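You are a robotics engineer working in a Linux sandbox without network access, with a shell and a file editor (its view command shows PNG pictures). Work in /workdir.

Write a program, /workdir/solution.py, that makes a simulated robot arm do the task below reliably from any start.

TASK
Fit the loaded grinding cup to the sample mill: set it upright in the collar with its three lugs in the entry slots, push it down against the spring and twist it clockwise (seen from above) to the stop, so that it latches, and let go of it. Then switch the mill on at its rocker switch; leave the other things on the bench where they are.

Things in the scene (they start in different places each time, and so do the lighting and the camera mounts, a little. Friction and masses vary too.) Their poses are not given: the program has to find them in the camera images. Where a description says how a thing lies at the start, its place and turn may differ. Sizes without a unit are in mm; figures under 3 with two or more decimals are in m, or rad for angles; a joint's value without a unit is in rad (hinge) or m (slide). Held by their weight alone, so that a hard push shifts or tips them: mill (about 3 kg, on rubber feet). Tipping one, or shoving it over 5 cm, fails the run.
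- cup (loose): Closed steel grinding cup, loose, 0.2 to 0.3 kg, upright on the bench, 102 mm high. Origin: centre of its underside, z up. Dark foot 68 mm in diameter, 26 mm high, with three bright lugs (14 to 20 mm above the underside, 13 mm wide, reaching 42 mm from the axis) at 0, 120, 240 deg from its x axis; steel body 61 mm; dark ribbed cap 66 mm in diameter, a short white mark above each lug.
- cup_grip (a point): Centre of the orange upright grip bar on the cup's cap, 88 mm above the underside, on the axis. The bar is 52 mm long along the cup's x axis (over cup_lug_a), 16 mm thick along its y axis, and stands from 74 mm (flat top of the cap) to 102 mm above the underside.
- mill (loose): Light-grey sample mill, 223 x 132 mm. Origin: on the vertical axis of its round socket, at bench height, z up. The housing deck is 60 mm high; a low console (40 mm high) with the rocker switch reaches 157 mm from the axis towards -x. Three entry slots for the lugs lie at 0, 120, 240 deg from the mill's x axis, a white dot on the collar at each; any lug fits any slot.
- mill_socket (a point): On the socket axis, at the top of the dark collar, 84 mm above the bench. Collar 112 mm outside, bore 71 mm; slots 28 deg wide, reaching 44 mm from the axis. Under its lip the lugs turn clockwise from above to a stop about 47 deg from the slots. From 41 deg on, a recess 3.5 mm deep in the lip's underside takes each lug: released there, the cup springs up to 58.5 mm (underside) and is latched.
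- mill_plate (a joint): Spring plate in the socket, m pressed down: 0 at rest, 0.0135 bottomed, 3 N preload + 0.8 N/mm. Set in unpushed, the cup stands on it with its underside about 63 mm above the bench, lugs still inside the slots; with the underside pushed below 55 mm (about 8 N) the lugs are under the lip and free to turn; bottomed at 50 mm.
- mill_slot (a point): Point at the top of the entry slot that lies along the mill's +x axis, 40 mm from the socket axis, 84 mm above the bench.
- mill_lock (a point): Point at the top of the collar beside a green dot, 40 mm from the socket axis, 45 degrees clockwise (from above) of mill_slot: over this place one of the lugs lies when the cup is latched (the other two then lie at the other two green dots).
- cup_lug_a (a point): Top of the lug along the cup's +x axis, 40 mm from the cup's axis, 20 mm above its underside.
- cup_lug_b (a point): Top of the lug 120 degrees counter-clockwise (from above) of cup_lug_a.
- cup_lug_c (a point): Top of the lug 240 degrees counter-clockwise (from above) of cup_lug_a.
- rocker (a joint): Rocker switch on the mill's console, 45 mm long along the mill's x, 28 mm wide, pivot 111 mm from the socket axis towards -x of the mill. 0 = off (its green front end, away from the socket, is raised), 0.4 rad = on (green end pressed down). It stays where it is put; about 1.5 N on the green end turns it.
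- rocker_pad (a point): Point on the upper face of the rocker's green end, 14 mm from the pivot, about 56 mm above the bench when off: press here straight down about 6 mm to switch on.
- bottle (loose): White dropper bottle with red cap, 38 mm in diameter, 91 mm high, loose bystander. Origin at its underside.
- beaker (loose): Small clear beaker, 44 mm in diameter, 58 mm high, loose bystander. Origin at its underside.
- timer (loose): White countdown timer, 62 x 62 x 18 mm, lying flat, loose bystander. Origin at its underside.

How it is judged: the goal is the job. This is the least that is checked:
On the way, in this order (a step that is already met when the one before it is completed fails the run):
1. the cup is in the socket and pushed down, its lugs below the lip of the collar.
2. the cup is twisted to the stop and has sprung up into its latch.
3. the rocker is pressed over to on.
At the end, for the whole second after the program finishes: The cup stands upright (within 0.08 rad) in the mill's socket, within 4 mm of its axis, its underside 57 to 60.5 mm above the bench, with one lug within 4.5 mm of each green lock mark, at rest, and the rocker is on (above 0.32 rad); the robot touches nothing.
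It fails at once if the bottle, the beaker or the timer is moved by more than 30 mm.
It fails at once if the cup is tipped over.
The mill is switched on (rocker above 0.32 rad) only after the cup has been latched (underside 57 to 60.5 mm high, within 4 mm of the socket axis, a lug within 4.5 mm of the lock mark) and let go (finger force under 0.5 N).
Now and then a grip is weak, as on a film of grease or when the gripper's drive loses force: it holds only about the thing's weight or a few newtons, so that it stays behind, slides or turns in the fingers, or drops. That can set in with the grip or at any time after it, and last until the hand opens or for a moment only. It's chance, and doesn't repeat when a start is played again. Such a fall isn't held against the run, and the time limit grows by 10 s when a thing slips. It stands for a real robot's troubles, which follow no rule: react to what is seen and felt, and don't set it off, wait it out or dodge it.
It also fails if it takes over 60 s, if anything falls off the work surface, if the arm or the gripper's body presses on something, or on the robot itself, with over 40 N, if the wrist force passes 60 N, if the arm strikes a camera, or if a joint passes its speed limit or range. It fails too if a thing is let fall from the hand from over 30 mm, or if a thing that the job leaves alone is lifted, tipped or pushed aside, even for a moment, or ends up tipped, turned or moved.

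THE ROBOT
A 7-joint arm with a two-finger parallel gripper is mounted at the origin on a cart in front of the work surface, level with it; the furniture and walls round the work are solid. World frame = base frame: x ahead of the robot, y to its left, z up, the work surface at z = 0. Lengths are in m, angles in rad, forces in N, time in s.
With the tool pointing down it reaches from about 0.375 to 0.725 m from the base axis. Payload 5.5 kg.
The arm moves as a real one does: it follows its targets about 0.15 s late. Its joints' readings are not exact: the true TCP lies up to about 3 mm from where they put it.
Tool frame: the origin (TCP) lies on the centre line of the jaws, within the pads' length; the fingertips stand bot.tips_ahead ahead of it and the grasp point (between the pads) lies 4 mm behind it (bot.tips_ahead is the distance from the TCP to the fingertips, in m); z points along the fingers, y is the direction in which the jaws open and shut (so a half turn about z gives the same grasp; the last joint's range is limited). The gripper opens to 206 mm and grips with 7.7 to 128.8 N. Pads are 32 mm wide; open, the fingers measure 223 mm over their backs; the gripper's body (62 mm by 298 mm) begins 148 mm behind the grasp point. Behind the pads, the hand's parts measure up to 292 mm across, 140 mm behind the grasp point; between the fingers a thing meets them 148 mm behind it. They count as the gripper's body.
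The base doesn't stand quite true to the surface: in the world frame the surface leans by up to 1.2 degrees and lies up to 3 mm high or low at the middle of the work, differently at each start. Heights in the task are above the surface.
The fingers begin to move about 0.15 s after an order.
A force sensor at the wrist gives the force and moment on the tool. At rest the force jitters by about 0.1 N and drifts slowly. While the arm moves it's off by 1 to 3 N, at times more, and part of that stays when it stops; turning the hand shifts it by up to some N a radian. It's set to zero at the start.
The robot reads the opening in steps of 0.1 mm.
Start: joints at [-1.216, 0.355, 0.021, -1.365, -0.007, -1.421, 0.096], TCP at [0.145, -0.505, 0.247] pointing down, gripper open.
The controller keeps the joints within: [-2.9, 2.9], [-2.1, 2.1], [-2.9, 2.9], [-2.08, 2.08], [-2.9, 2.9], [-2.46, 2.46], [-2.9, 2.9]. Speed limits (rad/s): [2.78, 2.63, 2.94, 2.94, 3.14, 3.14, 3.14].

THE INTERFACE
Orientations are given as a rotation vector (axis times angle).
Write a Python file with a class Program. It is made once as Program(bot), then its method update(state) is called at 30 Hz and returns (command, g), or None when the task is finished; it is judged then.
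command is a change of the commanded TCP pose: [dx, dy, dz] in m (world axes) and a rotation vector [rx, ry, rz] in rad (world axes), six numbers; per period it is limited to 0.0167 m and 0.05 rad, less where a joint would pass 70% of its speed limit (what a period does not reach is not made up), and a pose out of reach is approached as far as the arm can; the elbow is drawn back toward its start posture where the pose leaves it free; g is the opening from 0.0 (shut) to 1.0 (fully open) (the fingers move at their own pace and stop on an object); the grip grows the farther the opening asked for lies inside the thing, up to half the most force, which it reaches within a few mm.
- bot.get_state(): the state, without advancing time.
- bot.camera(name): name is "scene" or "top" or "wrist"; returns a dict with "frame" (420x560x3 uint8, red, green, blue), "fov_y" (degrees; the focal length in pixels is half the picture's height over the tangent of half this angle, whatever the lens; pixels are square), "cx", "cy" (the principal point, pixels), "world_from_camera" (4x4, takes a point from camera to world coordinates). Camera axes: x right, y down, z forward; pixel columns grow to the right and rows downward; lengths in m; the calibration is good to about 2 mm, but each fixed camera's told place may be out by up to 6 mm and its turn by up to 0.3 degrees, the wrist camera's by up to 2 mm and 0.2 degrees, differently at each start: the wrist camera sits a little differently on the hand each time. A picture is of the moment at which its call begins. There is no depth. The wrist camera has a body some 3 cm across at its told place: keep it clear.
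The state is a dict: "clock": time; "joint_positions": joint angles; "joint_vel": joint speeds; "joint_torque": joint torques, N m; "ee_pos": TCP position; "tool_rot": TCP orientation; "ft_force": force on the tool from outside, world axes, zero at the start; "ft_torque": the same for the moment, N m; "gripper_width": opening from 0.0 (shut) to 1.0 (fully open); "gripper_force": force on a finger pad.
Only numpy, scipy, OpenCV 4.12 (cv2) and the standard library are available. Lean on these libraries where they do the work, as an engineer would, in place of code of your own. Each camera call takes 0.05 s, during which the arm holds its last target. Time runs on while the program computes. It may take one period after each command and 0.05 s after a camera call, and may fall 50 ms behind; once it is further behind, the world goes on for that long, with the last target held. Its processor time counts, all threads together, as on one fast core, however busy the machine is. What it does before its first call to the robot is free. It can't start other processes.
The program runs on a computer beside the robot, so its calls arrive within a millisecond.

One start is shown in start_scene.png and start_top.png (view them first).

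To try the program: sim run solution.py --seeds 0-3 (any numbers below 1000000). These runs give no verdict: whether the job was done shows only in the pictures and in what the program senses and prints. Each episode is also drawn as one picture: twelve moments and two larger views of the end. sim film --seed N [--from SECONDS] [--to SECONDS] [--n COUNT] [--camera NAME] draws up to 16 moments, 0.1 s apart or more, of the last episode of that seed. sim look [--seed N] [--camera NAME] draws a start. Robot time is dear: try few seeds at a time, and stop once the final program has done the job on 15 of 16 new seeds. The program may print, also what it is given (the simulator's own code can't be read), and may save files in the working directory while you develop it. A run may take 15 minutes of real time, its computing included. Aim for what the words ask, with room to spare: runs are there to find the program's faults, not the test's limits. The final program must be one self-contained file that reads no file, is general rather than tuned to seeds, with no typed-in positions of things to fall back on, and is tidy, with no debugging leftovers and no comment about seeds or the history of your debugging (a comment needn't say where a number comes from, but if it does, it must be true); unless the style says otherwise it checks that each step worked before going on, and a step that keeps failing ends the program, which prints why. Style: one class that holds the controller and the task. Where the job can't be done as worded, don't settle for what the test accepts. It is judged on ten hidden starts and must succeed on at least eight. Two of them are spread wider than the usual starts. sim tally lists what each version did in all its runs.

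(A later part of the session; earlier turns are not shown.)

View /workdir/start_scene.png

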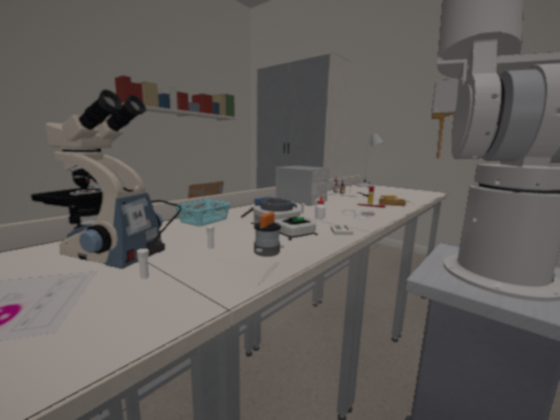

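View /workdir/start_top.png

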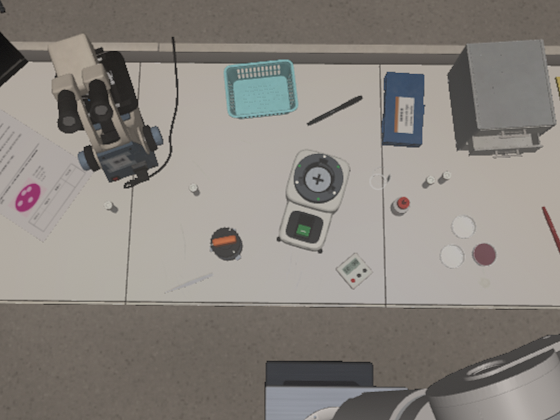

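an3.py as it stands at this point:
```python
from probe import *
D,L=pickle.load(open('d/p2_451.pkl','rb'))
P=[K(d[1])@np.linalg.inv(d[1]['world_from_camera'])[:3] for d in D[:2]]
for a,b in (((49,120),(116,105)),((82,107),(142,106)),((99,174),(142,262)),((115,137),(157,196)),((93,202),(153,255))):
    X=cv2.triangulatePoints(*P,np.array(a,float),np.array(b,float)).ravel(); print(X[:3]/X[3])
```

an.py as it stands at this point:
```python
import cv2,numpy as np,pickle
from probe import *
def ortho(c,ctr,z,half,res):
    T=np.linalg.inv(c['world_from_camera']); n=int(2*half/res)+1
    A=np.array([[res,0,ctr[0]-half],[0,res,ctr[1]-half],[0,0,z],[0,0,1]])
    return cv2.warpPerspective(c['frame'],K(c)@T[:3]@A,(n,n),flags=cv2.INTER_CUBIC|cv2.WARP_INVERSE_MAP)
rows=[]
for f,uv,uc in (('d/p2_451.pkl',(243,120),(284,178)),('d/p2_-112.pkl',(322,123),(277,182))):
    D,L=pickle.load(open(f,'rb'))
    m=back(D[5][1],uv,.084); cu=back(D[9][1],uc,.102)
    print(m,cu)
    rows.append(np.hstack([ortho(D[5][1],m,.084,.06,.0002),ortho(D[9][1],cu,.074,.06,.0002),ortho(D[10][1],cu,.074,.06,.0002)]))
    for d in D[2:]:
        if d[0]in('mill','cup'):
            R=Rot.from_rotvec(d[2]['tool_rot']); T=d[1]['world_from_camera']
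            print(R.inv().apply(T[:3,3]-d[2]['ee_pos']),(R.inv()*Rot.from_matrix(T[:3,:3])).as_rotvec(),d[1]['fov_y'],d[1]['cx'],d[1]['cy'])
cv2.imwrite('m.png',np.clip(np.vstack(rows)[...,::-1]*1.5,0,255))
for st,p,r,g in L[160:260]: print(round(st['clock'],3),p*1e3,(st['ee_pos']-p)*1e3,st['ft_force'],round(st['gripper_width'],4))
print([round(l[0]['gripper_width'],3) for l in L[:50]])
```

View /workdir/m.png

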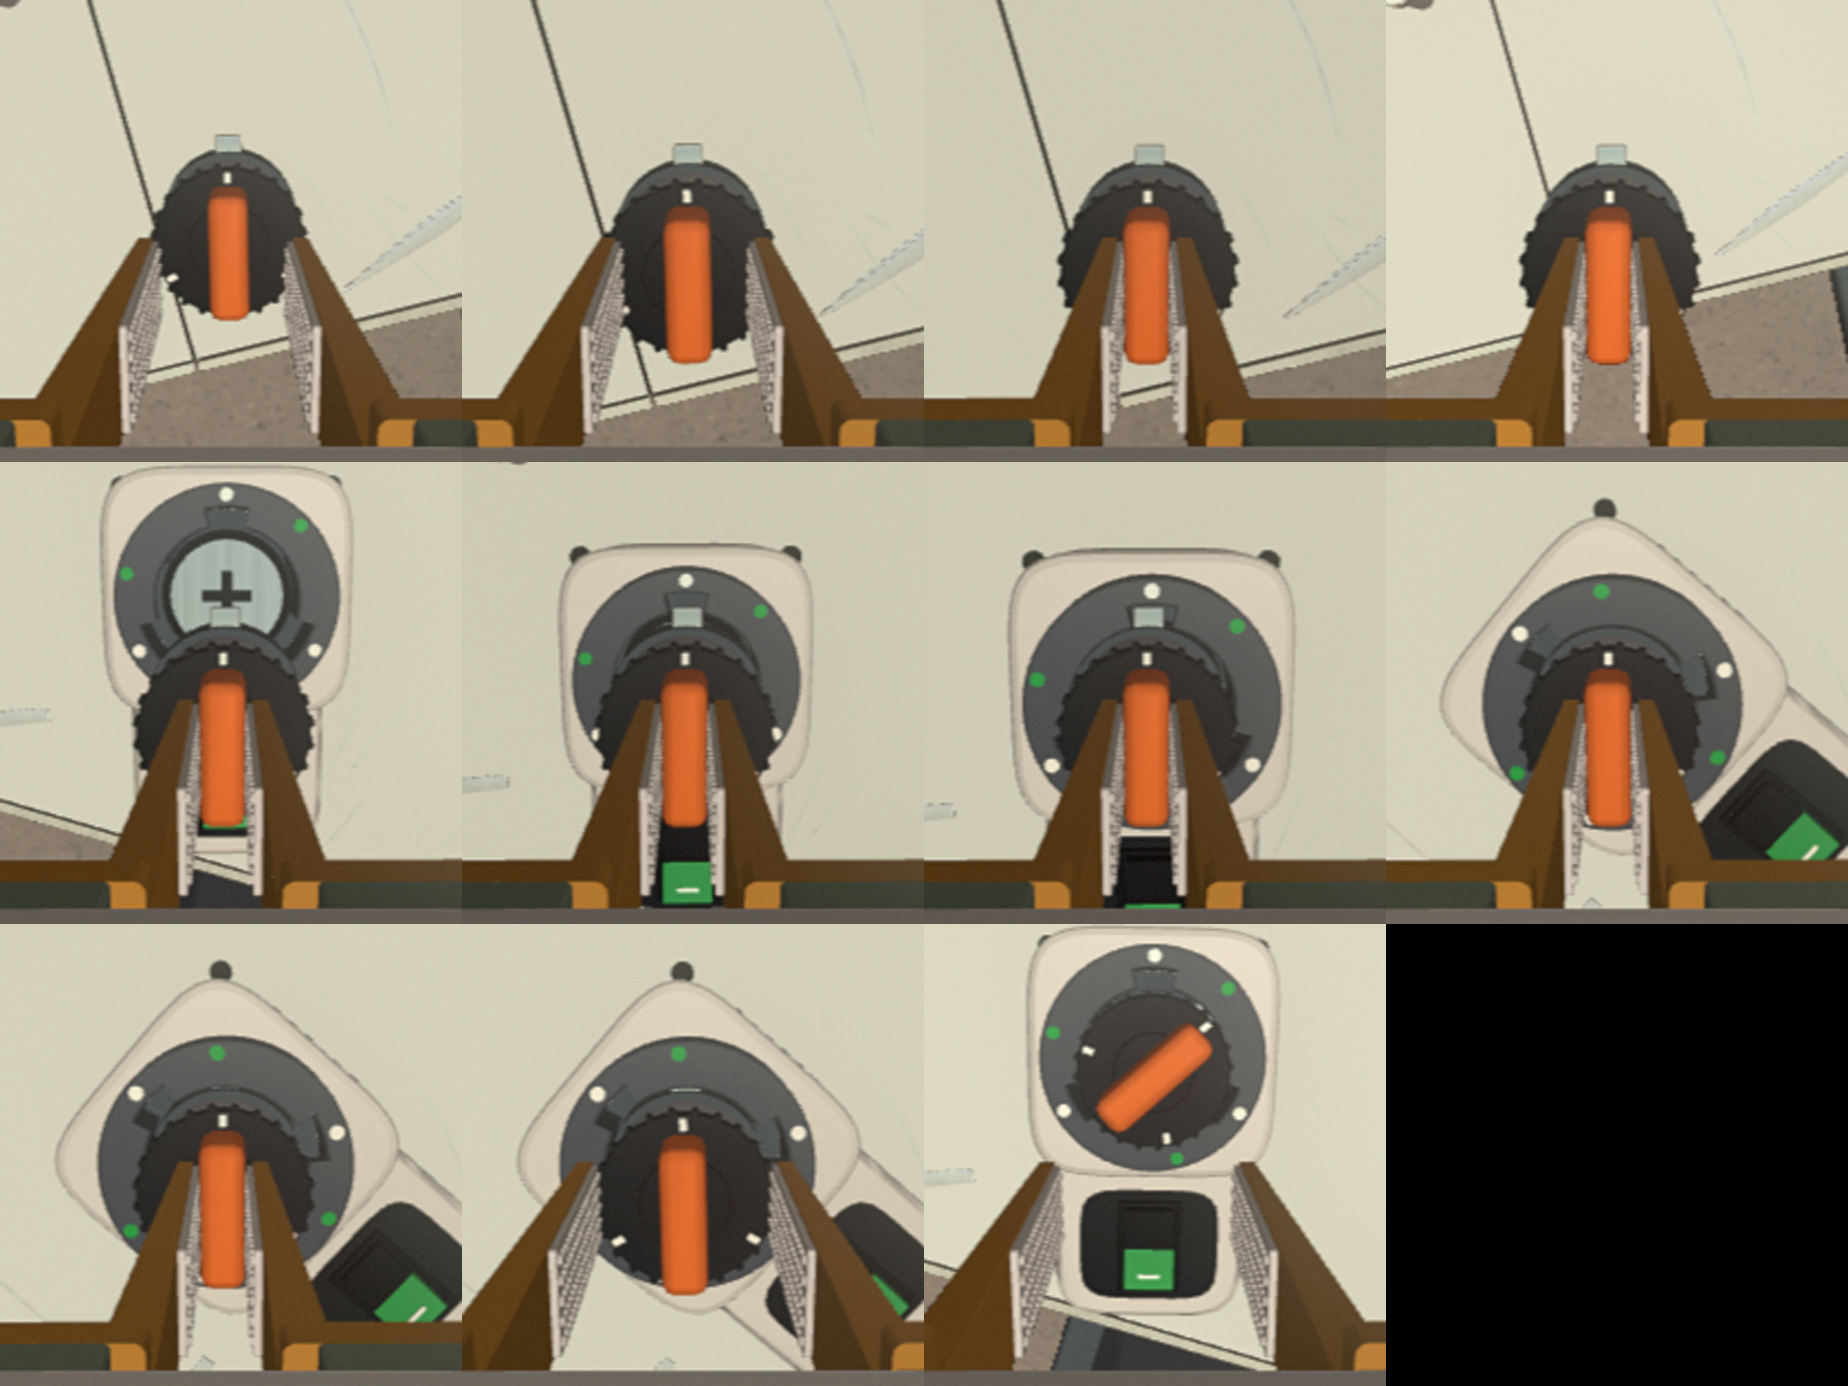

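```bash
cd /workdir; cat > solution.py <<'E'
"""Fit the grinding cup to the sample mill's bayonet socket, then switch the mill on.

The top camera finds the mill and the cup roughly, the wrist camera measures them, and the
wrist force sensor ends the push, the twist and the press on the rocker.

A hand target is [x, y, z, yaw, lean]. The hand frame is the tool frame turned z up: x runs
along the held grip bar, towards the wrist camera. The pose of a thing is [x, y, z, yaw]: the
centre of the collar's top for the mill, the centre of the cap's top for the cup.
"""
import itertools

import cv2
import numpy as np
from scipy.spatial.transform import Rotation

RATE = 30.0
THIRD = 2 * np.pi / 3
JAW_SPAN = 0.206

# Cup. Points on a level face are complex numbers, x + iy.
CAP_TOP = 0.074
BAR_HEIGHT, BAR_LENGTH, BAR_THICKNESS = 0.028, 0.052, 0.016
FOOT_RADIUS = 0.034
CUP_WEIGHT = 2.5
CAP_MARKS = 0.029 * np.exp(1j * THIRD * np.arange(3))

# Mill. Heights are above the bench.
COLLAR_TOP = 0.084
COLLAR_DOTS = 0.0505 * np.exp(1j * np.radians([0, 120, 240, -45, 75, 195]))
RESTING_HEIGHT, LATCHED_HEIGHT = 0.063, 0.0585
STOP_ANGLE = np.radians(47)
PAD_REACH, PAD_OFF, PAD_ON = 0.125, 0.056, 0.050

# Handling.
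LOOK_OPENING, GRASP_OPENING, POKE_OPENING = 0.085, 0.042, 0.002
PAD_HALF_WIDTH = 0.016
TIP_GAP = 0.004           # fingertips above the cap while gripping
CARRY_HEIGHT = 0.104      # underside of the carried cup above the bench
SWING_RADIUS = 0.56       # swings bow in to this radius, away from the back of the bench
PUSH_FORCE = 12.0         # plate about midway between "lugs free" and "bottomed"
STOP_TORQUE = 0.35
PRESS_FORCE = 4.0
PRESS_LEAN = 0.25
BUMP_FORCE = 25.0
CUP_TRIES, ROCKER_TRIES = 5, 3


class Program:
    def __init__(self, bot):
        self.bot = bot
        self.state = bot.get_state()
        self.rot = Rotation.from_rotvec(self.state["tool_rot"])
        self.target = np.r_[self.state["ee_pos"], self.measured_yaw(0.0), 0.0]
        self.opening = LOOK_OPENING

        world_from_hand = np.eye(4)
        world_from_hand[:3, :3] = (self.rot * Rotation.from_euler("x", np.pi)).as_matrix()
        world_from_hand[:3, 3] = self.state["ee_pos"]
        self.hand_from_camera = np.linalg.solve(world_from_hand,
                                                bot.camera("wrist")["world_from_camera"])

        self.mill = None
        self.jaw_line = 0.0       # y of the jaws' centre line, as the wrist camera sees it
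        self.foot = None          # underside of the held cup, hand frame
        self.held_bar = None      # outline of the bar when it was gripped
        self.tare = np.zeros(3)
        self.task = self.run()

    def update(self, state):
        self.state = state
        try:
            return next(self.task, None)
        except RuntimeError as why:
            self.report(f"giving up: {why}")
            return None

    def report(self, text):
        print(f"{self.state['clock']:5.1f} s: {text}")

    # ------------------------------------------------------------------ task

    def run(self):
        top = self.bot.camera("top")
        self.mill = self.find_mill(top)
        cup = self.find_cup(top, CAP_TOP)
        if cup is None:
            raise RuntimeError("the top camera shows no cup")
        yield from self.survey_mill()
        yield from self.fit_cup(cup)
        yield from self.switch_on()
        self.report("cup latched, mill switched on")

    def survey_mill(self):
        """Measure the empty collar from straight above."""
        for height in (0.05, 0.08):
            yield from self.travel(self.over(self.mill, self.mill[3], -0.085, height))
            yield from self.settle()
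            mill = self.measure_mill(self.bot.camera("wrist"))
            if mill is not None:
                self.mill = mill
                return
        raise RuntimeError("the wrist camera cannot make out the collar's dots")

    def fit_cup(self, cup):
        """Look where the cup is and do what is left to do, until it is seen latched."""
        bench_spot = cup
        for tries in itertools.count():
            cup = yield from self.locate_cup(cup)
            if self.is_latched(cup):
                return
            if tries == CUP_TRIES:
                raise RuntimeError(f"the cup is not latched after {tries} tries")
            if not self.near_mill(cup):
                bench_spot = cup
            seated = self.is_seated(cup)
            if not (yield from self.grasp(cup, seated)):
                self.report("the grip is poor")
            elif not seated and not (yield from self.insert(cup)):
                cup = yield from self.put_back(bench_spot)
            else:
                twisted = self.twist_of(cup) if seated else 0.0
                yield from self.latch(twisted)
                cup = np.r_[self.mill[:2], self.bench + LATCHED_HEIGHT + CAP_TOP, self.target[3]]
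            yield from self.release()

    def locate_cup(self, guess):
        """Measure the cup from close by; search for it if it is not where it was expected."""
        for _ in range(4):
            if guess is None:
                guess = yield from self.search_cup()
            azimuth = np.arctan2(guess[1], guess[0])
            on_mill = self.near_mill(guess)
            yaw = self.mill[3] if on_mill else self.nearest(guess[3], np.pi, azimuth)
            self.opening = LOOK_OPENING
            yield from self.travel(self.over(guess, yaw, -0.045, BAR_HEIGHT + 0.03))
            yield from self.settle()
            camera = self.bot.camera("wrist")
            if on_mill:
                mill = self.measure_mill(camera, level=True)
                self.mill = self.mill if mill is None else mill
            cup = self.measure_cup(camera, guess)
            if cup is not None and np.linalg.norm(cup[:3] - guess[:3]) < 0.025:
                return cup
            guess = cup
        raise RuntimeError("the cup is not seen standing upright")

    def search_cup(self):
        """Rough pose of a lost cup: from the raised wrist camera, else from the top camera."""
        self.report("searching for the cup")
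        self.opening = JAW_SPAN
        raised = np.r_[self.target[:2], 0.27, self.target[3:]]
        aside = self.polar(0.48, -1.0, 0.27)
        for name, place in (("wrist", raised), ("top", raised), ("top", aside)):
            yield from self.travel(place)
            yield from self.settle()
            camera = self.bot.camera(name)
            cup = self.find_cup(camera, self.mill[2] + CAP_TOP)
            if cup is not None and not self.near_mill(cup):
                cup = self.find_cup(camera, self.bench + CAP_TOP)
            if cup is not None:
                return cup
        raise RuntimeError("the cup is not seen standing upright")

    def grasp(self, cup, seated):
        """Grip the bar from above. True if it is held firmly."""
        yaw = self.nearest(cup[3], np.pi, np.arctan2(cup[1], cup[0]) + seated * STOP_ANGLE / 2)
        reach = self.bot.tips_ahead + TIP_GAP
        goal = self.hand_for(cup[:3], [0.0, self.jaw_line, -reach], yaw)
        self.opening = GRASP_OPENING
        yield from self.move(self.raised(goal, BAR_HEIGHT + 0.008), 0.15)
        yield from self.settle()
        self.tare = self.state["ft_force"].copy()
        if (yield from self.lower(goal[2], 0.035, 6.0)):
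            return False
        yield from self.settle()
        self.tare = self.state["ft_force"] - [0.0, 0.0, CUP_WEIGHT]
        self.foot = self.to_hand(cup[:3] - [0.0, 0.0, CAP_TOP])

        self.opening = 0.0
        for _ in range(int(RATE)):
            yield self.step(self.target)
            if self.state["gripper_force"] > 55.0:
                break
        yield from self.wait(0.1)
        self.held_bar = self.bar_in_hand(self.bot.camera("wrist"))
        if self.held_bar is None or not self.holding() or self.state["gripper_force"] < 30.0:
            return False
        self.jaw_line = self.foot[1] = self.held_bar[2]
        return True

    def insert(self, cup):
        """Carry the cup over and lower it on to the spring plate. True if it went in."""
        lug = self.nearest(cup[3], 2 * np.pi, self.target[3]) - self.target[3]
        lug = np.pi * round(lug / np.pi)
        azimuth = np.arctan2(self.mill[1], self.mill[0])
        yaw = self.nearest(self.mill[3] - lug, THIRD, azimuth + STOP_ANGLE / 2)
        high = self.bench + CARRY_HEIGHT - self.foot[2]
        if not (yield from self.move(self.raised(self.target, 0.012), 0.04, self.grip_is_sound)):
            return False
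        if not (yield from self.move(np.r_[self.target[:2], high, self.target[3:]], 0.2,
                                     self.grip_is_sound)):
            return False

        for shift in ((0, 0), (0, 0), (0.0015, 0), (-0.0015, 0)):
            # From a little way back, the foot shows against the bright plate, among the dots.
            view = self.hand_for(self.mill[:3], self.foot + [0.026, 0, 0], yaw)
            view[2] = high
            if not (yield from self.move(view, 0.25, self.grip_is_sound)):
                return False
            yield from self.settle()
            camera = self.bot.camera("wrist")
            if not self.grip_is_sound(camera):
                return False
            mill = self.measure_mill(camera, level=True)
            self.mill = self.mill if mill is None else mill
            self.measure_foot(camera)

            entry = self.hand_for(self.mill[:3], self.foot + np.r_[shift, 0], yaw)
            if not (yield from self.move(self.raised(entry, 0.013), 0.07, self.grip_is_sound)):
                return False
            yield from self.settle()
            self.tare = self.state["ft_force"].copy()
            blocked = yield from self.lower(entry[2] + 0.003, 0.012, 6.0)
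            if not blocked:
                self.tare = self.state["ft_force"].copy()
                resting = entry[2] - COLLAR_TOP + RESTING_HEIGHT
                blocked = yield from self.lower(resting, 0.012, 8.0, compliant=True)
            if not self.holding():
                return False
            if not blocked:
                return True
            self.report("the cup met the collar")
            if not (yield from self.move(np.r_[self.target[:2], high, self.target[3:]], 0.08,
                                         self.grip_is_sound)):
                return False
        return False

    def put_back(self, spot):
        """Set a badly held cup down on the bench. Returns where to look for it."""
        self.report("the cup is not safely in the hand")
        goal = self.hand_for(spot[:3] - [0.0, 0.0, CAP_TOP], self.foot, self.target[3])
        if np.linalg.norm(goal[:2] - self.target[:2]) > 0.01 and self.holding():
            goal[3] = self.nearest(spot[3], np.pi, np.arctan2(spot[1], spot[0]))
            high = self.bench + CARRY_HEIGHT - self.foot[2]
            yield from self.move(np.r_[self.target[:2], high, self.target[3:]], 0.15, self.holding)
            yield from self.move(np.r_[goal[:2], high, goal[3:]], 0.25, self.holding)
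        if self.target[2] > goal[2] + 0.026 and self.holding():
            yield from self.move(self.raised(goal, 0.026), 0.2, self.holding)
        if not self.holding():
            self.report("the cup has left the hand")
            return None
        yield from self.wait(0.2)
        self.tare = self.state["ft_force"].copy()
        yield from self.lower(goal[2], 0.02, 5.0)
        return spot

    def latch(self, twisted):
        """Push the seated cup under the lip, twist it to the stop and let the spring lift it."""
        if not (yield from self.push()):
            self.report("the cup does not go down")
            return
        slot = self.target[3] + twisted
        creep_from = slot - STOP_ANGLE + np.radians(3.5)
        speed = 0.0
        while abs(self.state["ft_torque"][2]) < STOP_TORQUE:
            if not self.holding() or self.target[3] < slot - STOP_ANGLE - np.radians(8):
                self.report("the cup turned in the fingers")
                break
            left = self.target[3] - creep_from
            speed = min(speed + 0.05, np.clip(3.0 * left, 0.0, 0.45) + 0.07)
            target = self.yielded()
            target[2] += 5e-5 * np.clip(self.force[2] - PUSH_FORCE - 3.0, 0.0, 8.0)
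            target[3] -= speed / RATE
            yield self.step(target)

        # Ease off the stop, so that friction on it cannot keep the lugs out of their recesses.
        target = self.target.copy()
        target[3] = self.measured_yaw(target[3]) + np.radians(0.8)
        yield self.step(target)
        yield from self.wait(0.3)
        for _ in range(20):
            if self.force[2] < CUP_WEIGHT + 1.5:
                break
            yield self.step(self.raised(self.yielded(), 0.00025))

    def push(self):
        """Press the cup down until the spring answers with the push force. True if it does."""
        floor = self.bench + 0.045 - self.foot[2] - TIP_GAP
        for _ in range(int(4 * RATE)):
            short = PUSH_FORCE - self.force[2]
            if abs(short) < 0.5:
                return self.state["ee_pos"][2] + self.foot[2] - self.bench < 0.061
            if self.target[2] < floor or not self.holding():
                break
            yield self.step(self.raised(self.yielded(), -np.clip(8e-5 * short, -4e-4, 4e-4)))
        return False

    def release(self):
        """Open the jaws and rise clear of the bar."""
        self.opening = GRASP_OPENING + 0.01
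        for _ in range(int(RATE)):
            yield self.step(self.target)
            if self.state["gripper_width"] * JAW_SPAN > GRASP_OPENING:
                break
        yield from self.move(self.raised(self.target, BAR_HEIGHT + 0.012), 0.15)

    def switch_on(self):
        """Press the rocker's green end with one edge of the shut fingertips."""
        yaw = self.mill[3]
        lean = Rotation.from_euler("y", PRESS_LEAN)
        edge = lean.apply([PAD_HALF_WIDTH, self.jaw_line, -self.bot.tips_ahead])
        self.opening = POKE_OPENING
        for outward in (0.001, 0.004, -0.002)[:ROCKER_TRIES]:
            pad = self.over(self.mill, yaw, -PAD_REACH - outward, PAD_OFF - COLLAR_TOP)[:3]
            touch = self.hand_for(pad, edge, yaw)
            touch[4] = PRESS_LEAN
            yield from self.move(np.r_[touch[:2], self.target[2], touch[3:]], 0.25)
            yield from self.move(self.raised(touch, 0.012), 0.25)
            yield from self.settle()
            yield from self.lower(touch[2] + 0.006, 0.012, BUMP_FORCE)
            self.tare = self.state["ft_force"].copy()
            stopped = yield from self.lower(touch[2] - 0.012, 0.007, PRESS_FORCE)
            height = PAD_OFF + self.state["ee_pos"][2] - touch[2]
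            yield from self.move(self.raised(touch, 0.04), 0.15)
            if stopped and abs(height - PAD_ON) < 0.004:
                yield from self.wait(0.2)
                return
            self.report(f"the press on the rocker ended {1000 * height:.0f} mm above the bench")
        raise RuntimeError("the rocker does not go over")

    # ------------------------------------------------------------------ checks

    @property
    def bench(self):
        """Height of the bench at the mill."""
        return self.mill[2] - COLLAR_TOP

    @property
    def force(self):
        return self.state["ft_force"] - self.tare

    def near_mill(self, cup):
        return np.linalg.norm(cup[:2] - self.mill[:2]) < 0.09

    def twist_of(self, cup):
        """Clockwise angle from the entry slots to the lugs."""
        return self.nearest(self.mill[3] - cup[3], THIRD, STOP_ANGLE / 2)

    def is_seated(self, cup):
        return (np.linalg.norm(cup[:2] - self.mill[:2]) < 0.005
                and cup[2] - CAP_TOP - self.bench < RESTING_HEIGHT + 0.004
                and np.radians(-7) < self.twist_of(cup) < STOP_ANGLE + np.radians(5))

    def is_latched(self, cup):
        return (self.is_seated(cup) and self.twist_of(cup) > STOP_ANGLE - np.radians(3.5)
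                and abs(cup[2] - CAP_TOP - self.bench - LATCHED_HEIGHT) < 0.003)

    def holding(self):
        """The jaws are neither shut on nothing nor pried open by the bar."""
        return abs(self.state["gripper_width"] * JAW_SPAN - BAR_THICKNESS) < 0.0025

    def grip_is_sound(self, camera=None):
        """The bar still shows where it was when it was gripped."""
        if not self.holding():
            return False
        bar = self.bar_in_hand(camera or self.bot.camera("wrist"))
        return bar is not None and np.abs(bar - self.held_bar).max() < 0.0025

    # ------------------------------------------------------------------ motion

    def step(self, target, trim=np.zeros(3)):
        """The command that takes the hand to a new target; trim works off a standing error."""
        rot = Rotation.from_euler("xyz", [np.pi, target[4], target[3]])
        command = np.r_[target[:3] - self.target[:3] + trim, (rot * self.rot.inv()).as_rotvec()]
        self.target, self.rot = np.array(target), rot
        return command, self.opening / JAW_SPAN

    def wait(self, seconds):
        for _ in range(round(seconds * RATE)):
            yield self.step(self.target)

    def settle(self):
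        """Let the arm catch up, and make up for any motion that its limits cut off."""
        yield from self.wait(0.25)
        for _ in range(int(RATE)):
            error = self.target[:3] - self.state["ee_pos"]
            if np.linalg.norm(error) < 0.003:
                return
            yield self.step(self.target, np.clip(0.08 * error, -0.002, 0.002))

    def move(self, goal, speed, check=None):
        """Smooth move round the base. Stops and returns False when the given check fails."""
        start, end = (np.r_[np.hypot(*p[:2]), np.arctan2(p[1], p[0]), p[2:]]
                      for p in (self.target, goal))
        span, radius = np.abs(end - start), (start[0] + end[0]) / 2
        bow = np.clip(radius - SWING_RADIUS, 0.0, 0.15 * span[1])
        length = np.linalg.norm([span[0], radius * span[1], span[2]])
        if length < 1e-4 and span[3:].max() < 1e-3:
            return True
        seconds = max(1.5 * length / speed, 1.5 * np.hypot(*span[3:]) / 1.2,
                      np.sqrt(6 * length / 1.2))
        count = int(np.ceil(seconds * RATE))
        for i in range(1, count + 1):
            share = (i / count) ** 2 * (3 - 2 * i / count)
            r, azimuth, *rest = start + share * (end - start)
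            r -= bow * np.sin(np.pi * share)
            yield self.step(np.r_[r * np.cos(azimuth), r * np.sin(azimuth), rest])
            if check is not None and (count - i) % 5 == 0 and not check():
                return False
        return True

    def travel(self, goal):
        """Move the empty hand at the higher of its two heights."""
        if np.linalg.norm(goal[:2] - self.target[:2]) > 0.1 and goal[2] > self.target[2] + 0.02:
            yield from self.move(np.r_[self.target[:2], goal[2], self.target[3:]], 0.3)
        if not (yield from self.move(goal, 0.45, self.is_free)):
            raise RuntimeError("the hand bumped into something")

    def is_free(self):
        return np.linalg.norm(self.state["ft_force"]) < BUMP_FORCE

    def lower(self, height, speed, limit, compliant=False):
        """Go straight down to a height. True if a force over the limit ended it early."""
        while self.target[2] > height:
            if self.force[2] > limit:
                yield self.step(np.r_[self.target[:2], self.state["ee_pos"][2] + 0.0005,
                                      self.target[3:]])
                return True
            target = self.yielded() if compliant else self.target.copy()
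            target[2] = max(height, target[2] - speed / RATE)
            yield self.step(target, 0.04 * np.r_[(target[:3] - self.state["ee_pos"])[:2], 0.0])
        return False

    def yielded(self):
        """The target, giving way a little to a sideways force."""
        side = self.force[:2]
        target = self.target.copy()
        target[:2] += 2e-5 * np.clip(side - np.clip(side, -1.0, 1.0), -10.0, 10.0)
        return target

    # ------------------------------------------------------------------ geometry

    @staticmethod
    def nearest(angle, period, wanted):
        """The angle, plus whole periods, that lies nearest to the wanted one."""
        return angle + period * round((wanted - angle) / period)

    @staticmethod
    def raised(target, by):
        return target + [0.0, 0.0, by, 0.0, 0.0]

    @staticmethod
    def polar(radius, azimuth, height):
        return np.array([radius * np.cos(azimuth), radius * np.sin(azimuth), height, azimuth, 0.0])

    @staticmethod
    def hand_for(point, in_hand, yaw):
        """The target that puts a point of the hand frame on a point of the world."""
        return np.r_[point - Rotation.from_euler("z", yaw).apply(in_hand), yaw, 0.0]

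    def over(self, pose, yaw, ahead, above):
        return self.hand_for(pose[:3], [-ahead, 0.0, -above], yaw)

    def to_hand(self, point):
        turn = Rotation.from_rotvec(self.state["tool_rot"]) * Rotation.from_euler("x", np.pi)
        return turn.inv().apply(point - self.state["ee_pos"])

    def measured_yaw(self, near):
        x_axis = Rotation.from_rotvec(self.state["tool_rot"]).apply([1.0, 0.0, 0.0])
        return self.nearest(np.arctan2(x_axis[1], x_axis[0]), 2 * np.pi, near)

    # ------------------------------------------------------------------ vision

    @staticmethod
    def plan_view(camera, centre, height, half, pixel):
        """The picture laid on a level plane, and the x + iy of each of its pixels."""
        focal = camera["frame"].shape[0] / 2 / np.tan(np.radians(camera["fov_y"]) / 2)
        lens = np.array([[focal, 0, camera["cx"]], [0, focal, camera["cy"]], [0, 0, 1]])
        xs, ys = (c + np.arange(-round(h / pixel), round(h / pixel) + 1) * pixel
                  for c, h in zip(centre, np.broadcast_to(half, 2)))
        plane = np.array([[pixel, 0, xs[0]], [0, pixel, ys[0]], [0, 0, height], [0, 0, 1]])
        warp = lens @ np.linalg.inv(camera["world_from_camera"])[:3] @ plane
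        view = cv2.warpPerspective(camera["frame"], warp, (len(xs), len(ys)),
                                   flags=cv2.INTER_LINEAR | cv2.WARP_INVERSE_MAP)
        return view, xs + 1j * ys[:, None]

    def hand_view(self, camera, centre, height, half, pixel):
        """A plan view of the wrist camera's picture in the hand frame."""
        camera = dict(camera, world_from_camera=self.hand_from_camera)
        return self.plan_view(camera, centre, height, half, pixel)

    @staticmethod
    def orange(view):
        return cv2.inRange(cv2.cvtColor(view, cv2.COLOR_RGB2HSV), (5, 115, 55), (22, 255, 255))

    def find_mill(self, camera):
        """Rough pose of the mill: a dark ring on a light ground, with a green rocker beside it."""
        pixel = 0.002
        view, grid = self.plan_view(camera, (0.55, 0.0), COLLAR_TOP, (0.35, 0.6), pixel)
        radius = pixel * np.hypot(*np.mgrid[-31:32, -31:32])
        ring = np.select([radius < 0.026, radius < 0.056, radius < 0.063], [1.0, 0.0, 1.0], 0.7)
        score = cv2.matchTemplate(np.float32(view[..., 1]), np.float32(ring), cv2.TM_CCOEFF_NORMED)
        _, best, _, (col, row) = cv2.minMaxLoc(score)
        socket = grid[row + 31, col + 31]

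        view, grid = self.plan_view(camera, (socket.real, socket.imag), PAD_OFF, 0.15, pixel)
        green = cv2.inRange(cv2.cvtColor(view, cv2.COLOR_RGB2HSV), (48, 80, 40), (80, 255, 255))
        rocker = grid[(green > 0) & (np.abs(np.abs(grid - socket) - PAD_REACH) < 0.02)]
        if best < 0.45 or len(rocker) < 30:
            raise RuntimeError("the top camera shows no mill")
        rocker = np.median(rocker.real) + 1j * np.median(rocker.imag)
        return np.array([socket.real, socket.imag, COLLAR_TOP, np.angle(socket - rocker)])

    def find_bar(self, camera, centre, height, half, pixel):
        """Centre and direction of the orange bar with the darkest ground beside it, or None."""
        view, grid = self.plan_view(camera, centre, height, half, pixel)
        value = view.max(axis=2)
        mask = self.orange(view)
        best, bar = 1.25, None
        for outline in cv2.findContours(mask, cv2.RETR_EXTERNAL, cv2.CHAIN_APPROX_NONE)[0]:
            if not 0.5 < cv2.contourArea(outline) * pixel ** 2 / BAR_LENGTH / BAR_THICKNESS < 2.6:
                continue
            thickness, length = pixel * np.sort(cv2.minAreaRect(outline)[1])
            if not (0.038 < length < 0.08 and 0.01 < thickness < 0.035):
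                continue
            blob = cv2.drawContours(np.zeros_like(mask), [outline], 0, 255, -1)
            rim = cv2.dilate(blob, None, iterations=max(2, round(0.005 / pixel))) - blob
            contrast = np.percentile(value[blob > 0], 70) / (np.percentile(value[rim > 0], 35) + 1)
            if contrast > best:
                points = grid[blob > 0]
                middle = points.mean()
                best, bar = contrast, (middle, np.angle(((points - middle) ** 2).sum()) / 2)
        return bar

    def find_cup(self, camera, cap_height):
        """Rough pose of the cup, its yaw only up to a half turn, or None."""
        bar = self.find_bar(camera, (0.55, 0.0), cap_height + 0.7 * BAR_HEIGHT, (0.3, 0.7), 0.002)
        return bar and np.array([bar[0].real, bar[0].imag, cap_height, bar[1]])

    def bright_spots(self, camera, pose, half, min_area, max_area):
        """Centres of the small, compact bright spots on the level plane through a pose."""
        pixel = 0.0005
        view, grid = self.plan_view(camera, pose[:2], pose[2], half, pixel)
        relief = cv2.morphologyEx(view[..., 1], cv2.MORPH_TOPHAT, np.ones((17, 17), np.uint8))
        peak = cv2.dilate(relief, np.ones((11, 11), np.uint8))
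        mask = (relief > 0.5 * peak) & (peak > 20)
        count, labels, stats, _ = cv2.connectedComponentsWithStats(np.uint8(mask))
        spots = []
        for label in range(1, count):
            x, y, w, h, area = stats[label]
            if min_area < area * pixel ** 2 < max_area and max(w, h) * pixel < 0.009:
                box = np.s_[max(y - 2, 0):y + h + 2, max(x - 2, 0):x + w + 2]
                weight = np.clip(relief[box] / relief[box].max() - 0.3, 0.0, 0.5)
                spots.append((weight * grid[box]).sum() / weight.sum())
        return np.array(spots, complex)

    @staticmethod
    def fit_pattern(camera, height, pattern, spots):
        """Pose of a level pattern of points from where they show on the plane at a height.

        The apparent size of the pattern gives its true height. Also returns the worst misfit.
        """
        design = np.c_[pattern, np.ones(len(pattern))]
        (gain, middle), *_ = np.linalg.lstsq(design, spots, rcond=None)
        x, y, z = camera["world_from_camera"][:3, 3]
        centre = complex(x, y) + (middle - complex(x, y)) / abs(gain)
        pose = np.array([centre.real, centre.imag, z - (z - height) / abs(gain), np.angle(gain)])
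        return pose, np.abs(design @ [gain, middle] - spots).max()

    def measure_mill(self, camera, level=False):
        """Pose of the mill from its dots, or None. With level, height and yaw count as known."""
        spots = self.bright_spots(camera, self.mill, 0.08, 2.2e-5, 4.5e-5)
        if len(spots) < 2:
            return None
        centres = spots[:, None] - COLLAR_DOTS * np.exp(1j * self.mill[3])
        gaps = np.abs(centres[None] - centres.reshape(-1, 1, 1))
        tolerance = 0.001 if level else 0.006
        gaps = gaps[np.minimum(gaps.min(axis=1), tolerance).sum(axis=1).argmin()]
        dots = np.flatnonzero(gaps.min(axis=0) < tolerance)
        seen = gaps.argmin(axis=0)[dots]
        if len(dots) < (3 if level else 5):
            return None
        if level:
            centre = centres[seen, dots].mean()
            return np.r_[centre.real, centre.imag, self.mill[2:]]
        pose, misfit = self.fit_pattern(camera, self.mill[2], COLLAR_DOTS[dots], spots[seen])
        return pose if misfit < 0.0008 else None

    def measure_cup(self, camera, guess):
        """Pose of the upright cup from the white marks on its cap and its bar, or None."""
        bar_level = guess[2] + 0.85 * BAR_HEIGHT
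        bar = self.find_bar(camera, guess[:2], bar_level, 0.09, 0.001)
        if bar is None:
            return None
        spots = self.bright_spots(camera, np.r_[bar[0].real, bar[0].imag, guess[2]], 0.06,
                                  4e-6, 2.2e-5)
        x, y, z = camera["world_from_camera"][:3, 3]
        nadir = complex(x, y)
        best, cup = 1.0, None
        for pair, first in itertools.product(itertools.permutations(spots, 2), range(3)):
            size = abs(pair[1] - pair[0]) / abs(CAP_MARKS[1] - CAP_MARKS[0])
            if not 0.75 < size < 1.35:
                continue
            marks = np.roll(CAP_MARKS, -first)
            gain = (pair[1] - pair[0]) / (marks[1] - marks[0])
            middle = pair[0] - gain * marks[0]
            cap = z - (z - guess[2]) / size
            shown = (z - bar_level) / (z - cap - 0.85 * BAR_HEIGHT) / size
            cost = np.hypot(abs(nadir + (middle - nadir) * shown - bar[0]) / 0.006,
                            self.nearest(np.angle(gain) - bar[1], np.pi, 0.0) / 0.15)
            if cost < best:
                gaps = np.abs(spots - middle - gain * marks[2])
                points = [*pair, spots[gaps.argmin()]] if gaps.min() < 0.0015 else [*pair]
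                best = cost
                cup = self.fit_pattern(camera, guess[2], marks[:len(points)], points)[0]
        return cup

    def bar_in_hand(self, camera):
        """Rear end, front end and centre line of the bar between the pads, or None."""
        view, grid = self.hand_view(camera, (0.0, 0.0), self.foot[2] + CAP_TOP + BAR_HEIGHT,
                                    (0.05, 0.016), 0.00025)
        count, labels, stats, _ = cv2.connectedComponentsWithStats(self.orange(view))
        core = labels[np.abs(grid - 1j * self.jaw_line) < 0.004]
        if not core.any():
            return None
        points = grid[labels == np.bincount(core[core > 0]).argmax()]
        line = points.imag.mean()
        along = points.real[np.abs(points.imag - line) < 0.004]
        return np.r_[np.percentile(along, [1, 99]), line]

    def measure_foot(self, camera):
        """Correct the held cup's foot along the bar, from its outline against the plate."""
        pixel = 0.00025
        view, grid = self.hand_view(camera, self.foot[:2] + [0.03, 0.0], self.foot[2],
                                    (0.016, 0.022), pixel)
        slope = cv2.Sobel(cv2.GaussianBlur(np.float32(view[..., 1]), (0, 0), 2), -1, 1, 0)
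        side = np.abs(grid.imag - self.foot[1])
        centre = grid.real - np.sqrt(FOOT_RADIUS ** 2 - side ** 2)
        usable = (side > 0.011) & (np.abs(centre - self.foot[0]) < 0.007)
        cols = np.where(usable, slope, 0.0).argmax(axis=1)
        rows = np.flatnonzero(usable.any(axis=1))
        votes = centre[rows, cols[rows]]
        agreeing = votes[np.abs(votes - np.median(votes)) < 0.0006]
        if len(agreeing) > len(votes) / 2:
            self.foot[0] = agreeing.mean()
E
cat > hooks.py <<'E'

# ---- dev hooks
import pickle as _pk, time as _t, os as _os
np.set_printoptions(precision=1,suppress=True,linewidth=200)
_P=Program
def _f(v):
    if isinstance(v,np.ndarray):
        w=v*1e3
        if len(v)>=4: w[3]=np.degrees(v[3])
        return w
    return v
class _Bot:
    def __init__(s,b): s.b=b; s.tips_ahead=b.tips_ahead; s.D=[]; s.t=0
    def get_state(s): return s.b.get_state()
    def camera(s,n):
        c=s.b.camera(n); s.D.append((n,c,s.t)); return c
class Program(_P):
    def __init__(s,bot):
        s.L=[]; s.ph='start'; super().__init__(_Bot(bot)); s.name='d/run_%d_%d.pkl'%(_t.time()%1e5,_os.getpid()); s.n=0
    def save(s): _pk.dump((s.bot.D,s.L,s.hand_from_camera),open(s.name,'wb'))
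    def update(s,st):
        s.bot.t=st['clock']; s.L.append((st,s.target.copy(),s.tare.copy(),s.ph))
        r=None
        try: r=super().update(st)
        finally:
            if r is None or np.linalg.norm(st['ft_force'])>45: s.save(); print(s.name)
        return r
def _g(n):
    f=getattr(_P,n)
    def w(s,*a,**k):
        old=s.ph; s.ph=n; i=len(s.L); r=yield from f(s,*a,**k); s.ph=old; L=s.L[i-1:]
        print('%5.1f %s -> %s  F%.0f T%.2f minG%.0f'%(s.state['clock'],n,_f(r),max(np.linalg.norm(l[0]['ft_force']) for l in L),max(abs(l[0]['ft_torque'][2]) for l in L),min(l[0]['gripper_force'] for l in L)),
          ('z %.1f'%(1e3*(s.state['ee_pos'][2]+s.foot[2]-s.bench)) if n in('push','latch','insert') else ''),('tw %.1f h %.1f off %s'%(np.degrees(s.twist_of(r)),1e3*(r[2]-CAP_TOP-s.bench),1e3*(r[:2]-s.mill[:2])) if n=='locate_cup' and s.near_mill(r) else ''))
        return r
    setattr(Program,n,w)
for n in 'survey_mill locate_cup search_cup grasp insert put_back latch push switch_on'.split(): _g(n)
def _h(n):
    f=getattr(_P,n)
    def w(s,*a,**k):
        pre=None if s.foot is None else s.foot*1e3
        r=f(s,*a,**k)
        if n=='measure_foot': print('      foot',pre,s.foot*1e3,'bar shift',(s.bar_in_hand(a[0])-s.held_bar)*1e3)
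        elif VERB or r is None: print('     ',n,_f(r))
        return r
    setattr(Program,n,w)
VERB=1
for n in 'find_mill find_cup measure_mill measure_cup measure_foot'.split(): _h(n)
E
cat > off.py <<'E'
import pickle,numpy as np,time
import solution as S
np.set_printoptions(precision=4,suppress=True)
P=S.Program.__new__(S.Program)
for f in ('d/p2_451.pkl','d/p2_-112.pkl'):
    D,L=pickle.load(open(f,'rb')); t=time.time()
    P.mill=P.find_mill(D[0][1]); cup=P.find_cup(D[0][1],.074); print(P.mill,cup,time.time()-t)
    t=time.time(); m=P.measure_mill(D[5][1]); print(m,time.time()-t); P.mill=m
    for d in D[8:11]: t=time.time(); print(P.measure_cup(d[1],cup),time.time()-t)
    if f=='d/p2_451.pkl':
        D,L=pickle.load(open('d/p3.pkl','rb'))
        for d in D[4:]: print('lvl',P.measure_mill(d[1],True))
        c=P.measure_cup(D[-1][1],np.r_[m[:2],.13,0]); print(c,np.degrees(P.twist_of(c)),c[2]-.074-P.bench)
        from scipy.spatial.transform import Rotation as R
        st=D[2][2]; W=np.eye(4); W[:3,:3]=(R.from_rotvec(st['tool_rot'])*R.from_euler('x',np.pi)).as_matrix(); W[:3,3]=st['ee_pos']
        P.hand_from_camera=np.linalg.solve(W,D[2][1]['world_from_camera']); P.foot=np.array([0,0,-.087]); P.jaw_line=0
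        for d in D[2:9]: print(P.bar_in_hand(d[1]))
        P.foot[1]=P.bar_in_hand(d[1])[2]
        for d in D[2:5]: P.foot[0]=0; P.measure_foot(d[1]); print(P.foot)
E
python3 off.py
```

```text
[0.504 0.21  0.084 0.311] [ 0.4093  0.4509  0.074  -0.2327] 0.04571342468261719
[0.5074 0.207  0.083  0.3136] 0.004152774810791016
[ 0.4114  0.4468  0.0737 -0.2362] 0.009480476379394531
[ 0.4117  0.4465  0.075  -0.2363] 0.010019063949584961
[ 0.412   0.4465  0.0758 -0.2376] 0.013569831848144531
lvl [0.5066 0.207  0.083  0.3136]
lvl [0.5068 0.207  0.083  0.3136]
lvl [0.5069 0.2067 0.083  0.3136]
lvl [0.5093 0.207  0.083  0.3136]
lvl None
lvl None
lvl [0.5059 0.2065 0.083  0.3136]
[ 0.5078  0.2064  0.133  -0.5351] 48.62950400803244 0.059998309887780266
[-0.0232  0.0312  0.0025]
[-0.0235  0.0312  0.0026]
[-0.0232  0.0312  0.0026]
[-0.0235  0.0312  0.0025]
[-0.0235  0.0312  0.0025]
[-0.0235  0.0312  0.0026]
[-0.0232  0.0312  0.0026]
[-0.0022  0.0026 -0.087 ]
[-0.0022  0.0026 -0.087 ]
[-0.0022  0.0026 -0.087 ]
[ 0.652   0.062   0.084  -0.3326] [ 0.4501 -0.1133  0.074   0.761 ] 0.01987004280090332
[ 0.6547  0.0615  0.0801 -0.3188] 0.003172159194946289
[ 0.4455 -0.1127  0.0688 -2.3834] 0.009534358978271484
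[ 0.4456 -0.1127  0.0686 -2.3867] 0.00743556022644043
[ 0.4456 -0.1125  0.069  -2.3838] 0.013223886489868164
```

```bash
cd /workdir; cat > off2.py <<'E'
import pickle,numpy as np,cv2
import solution as S
np.set_printoptions(precision=2,suppress=True)
P=S.Program.__new__(S.Program)
out=[]
for f in ('d/p2_451.pkl','d/p2_-112.pkl'):
    D,L=pickle.load(open(f,'rb')); cup=P.find_cup(D[0][1],.074); cup=P.measure_cup(D[9][1],cup); row=[]
    for d in (D[2],D[8],D[10]):
        if d is D[2] and f!='d/p2_451.pkl': d=D[9]
        v,g=P.plan_view(d[1],cup[:2],cup[2]-.074,.05,.0002); v=cv2.convertScaleAbs(v,alpha=1.6)
        cv2.circle(v,(250,250),170,(255,0,0),1); row.append(v)
    out.append(np.hstack(row))
cv2.imwrite('m.png',np.vstack(out)[...,::-1])
E
python3 off2.py
```

View /workdir/m.png

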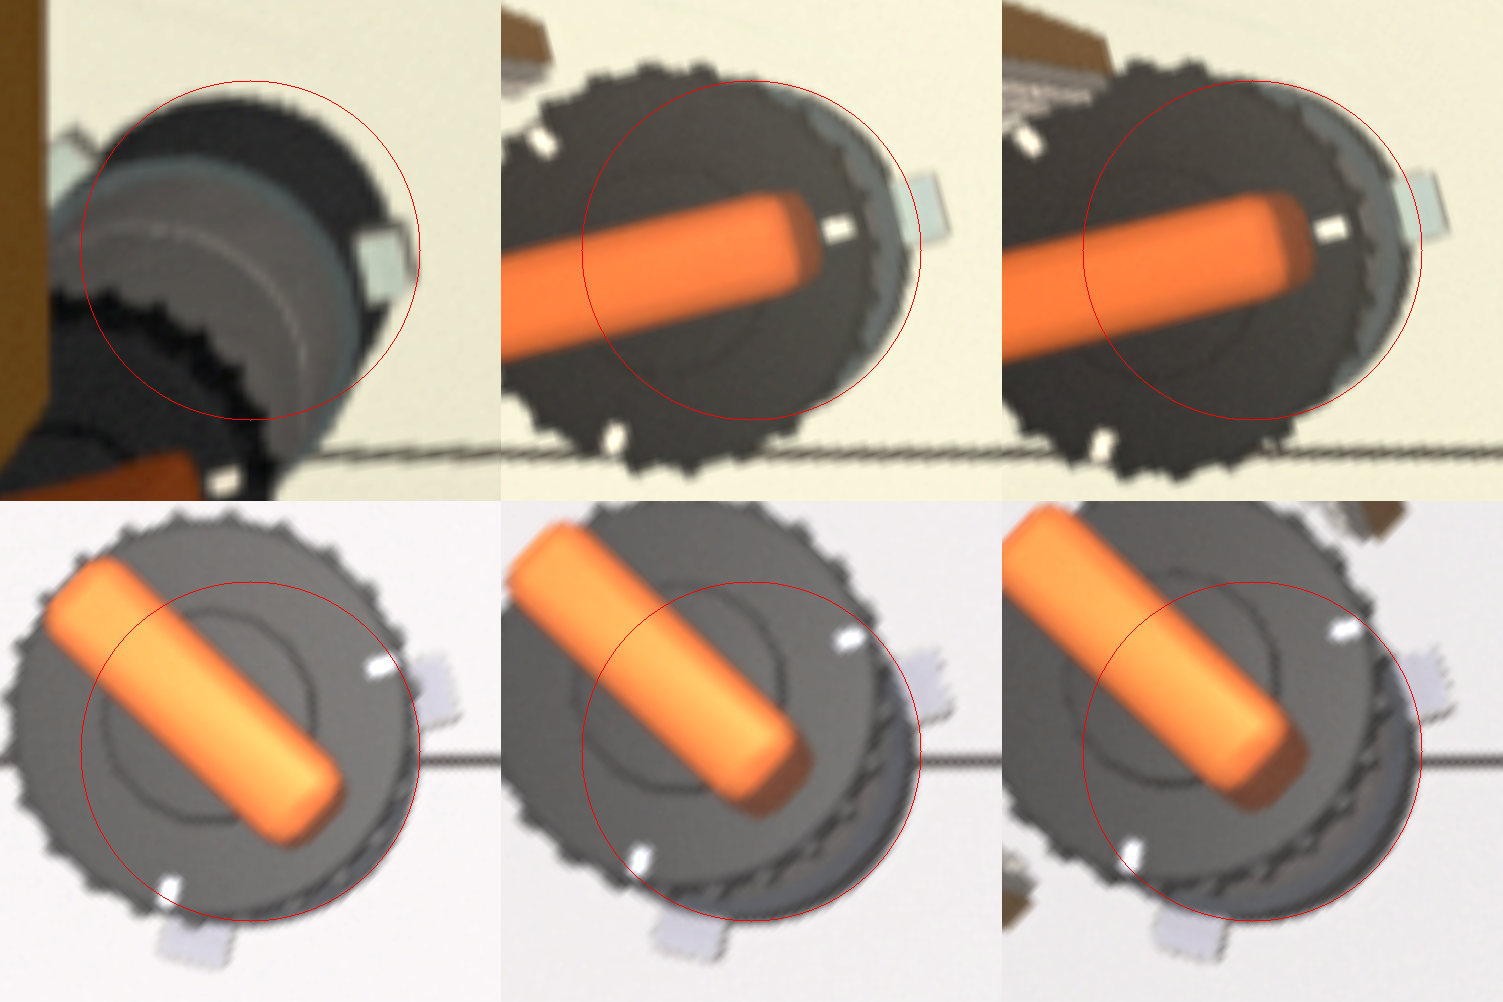

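```bash
cd /workdir; python3 - <<'E'
s=open('solution.py').read()
s=s.replace("FOOT_RADIUS = 0.034\n","FOOT_RADIUS, FOOT_TAPER = 0.034, 0.007   # the foot has its full width from this height up\n")
s=s.replace("""self.foot[:2] + [0.03, 0.0], self.foot[2],
                                    (0.016, 0.022), pixel)""","""self.foot[:2] + [0.03, 0.0],
                                    self.foot[2] + FOOT_TAPER, (0.016, 0.022), pixel)""")
open('solution.py','w').write(s)
E
cat solution.py hooks.py > dev.py; sim run dev.py --seeds 1,15,2
```

```text
seed 1: ran (29.23 s, 0.05 s of it while the program computed)
  peaks (forces smoothed over 0.04 s; joint_speed as a share of its limit): {'wrist_N': 29.1, 'joint_speed': 0.4}
  printed:
          find_mill [504.  210.   84.   17.8]
          find_cup [409.3 450.9  74.  -13.3]
          measure_mill [506.6 206.6  82.8  18.1]
      3.3 survey_mill -> None  F4 T0.03 minG0  
          measure_cup [411.5 446.6  74.7 -13.5]
      4.8 locate_cup -> [411.5 446.6  74.7 -13.5]  F3 T0.04 minG0  
      7.5 grasp -> True  F4 T0.03 minG0  
          measure_mill [506.7 206.9  82.8  18.1]
          foot [  0.8   2.5 -86.1] [  0.4   2.5 -86.1] bar shift [-0.2 -0.3  0. ]
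     15.4 insert -> True  F5 T0.03 minG64 z 65.1 
     16.9 push -> True  F10 T0.05 minG64 z 52.2 
     21.2 latch -> None  F30 T0.43 minG64 z 54.9 
          measure_mill [506.6 206.9  82.8  18.1]
          measure_cup [508.2 207.5 133.2 -29. ]
     23.3 locate_cup -> [508.2 207.5 133.2 -29. ]  F3 T0.04 minG0  tw 47.0 h 60.4 off [1.5 0.6]
     27.9 switch_on -> None  F9 T0.06 minG0  
     27.9 s: cup latched, mill switched on
    d/run_15755_1436.pkl
seed 15: ran (28.12 s)
  peaks (forces smoothed over 0.04 s; joint_speed as a share of its limit): {'wrist_N': 26.24, 'joint_speed': 0.54}
  printed:
          find_mill [652.   62.   84.  -19.1]
          find_cup [ 450.2 -113.2   74.    43.8]
          measure_mill [655.9  61.6  80.5 -18.3]
      3.1 survey_mill -> None  F4 T0.02 minG0  
          measure_cup [ 445.3 -112.5   69.4 -136.8]
      4.8 locate_cup -> [ 445.3 -112.5   69.4 -136.8]  F3 T0.03 minG0  
      7.3 grasp -> True  F12 T0.03 minG0  
          measure_mill [652.5  61.2  80.5 -18.3]
          foot [  0.8   3.1 -86. ] [  2.4   3.1 -86. ] bar shift [ 0.   0.3 -0. ]
     15.0 insert -> True  F5 T0.03 minG64 z 65.1 
     16.3 push -> True  F9 T0.03 minG64 z 54.4 
     20.3 latch -> None  F27 T0.42 minG64 z 57.6 
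          measure_mill [655.9  62.1  80.5 -18.3]
          measure_cup [655.2  62.1 130.3 175.7]
     21.8 locate_cup -> [655.2  62.1 130.3 175.7]  F3 T0.02 minG0  tw 46.0 h 59.7 off [-0.7  0. ]
     26.8 switch_on -> None  F10 T0.08 minG0  
     26.8 s: cup latched, mill switched on
    d/run_15757_1435.pkl
seed 2: ran (27.8 s)
  peaks (forces smoothed over 0.04 s; joint_speed as a share of its limit): {'wrist_N': 27.54, 'joint_speed': 0.25}
  printed:
          find_mill [606.  196.   84.  -17.5]
          find_cup [516.1 354.6  74.   23.3]
          measure_mill [600.3 196.2  82.8 -16.4]
      3.5 survey_mill -> None  F3 T0.02 minG0  
          measure_cup [ 507.9  351.9   75.4 -157.8]
      4.7 locate_cup -> [ 507.9  351.9   75.4 -157.8]  F3 T0.02 minG0  
      7.2 grasp -> True  F5 T0.04 minG0  
          measure_mill [599.9 195.2  82.8 -16.4]
          foot [  1.3   1.  -85.8] [  2.6   1.  -85.8] bar shift [ 0.3  0.3 -0. ]
     14.4 insert -> True  F4 T0.02 minG64 z 65.0 
     15.9 push -> True  F9 T0.03 minG64 z 53.0 
     20.1 latch -> None  F29 T0.42 minG64 z 55.5 
          measure_mill [600.4 196.5  82.8 -16.4]
          measure_cup [600.7 196.4 132.3 176.7]
     21.7 locate_cup -> [600.7 196.4 132.3 176.7]  F3 T0.01 minG0  tw 46.9 h 59.6 off [ 0.3 -0.1]
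     26.5 switch_on -> None  F11 T0.15 minG0  
     26.5 s: cup latched, mill switched on
    d/run_15757_1439.pkl
seed 1 drawn, picture: /workdir/pics/film_8_1.png
seed 2 drawn, picture: /workdir/pics/film_8_2.png
seed 15 drawn, picture: /workdir/pics/film_8_15.png
3 run
```

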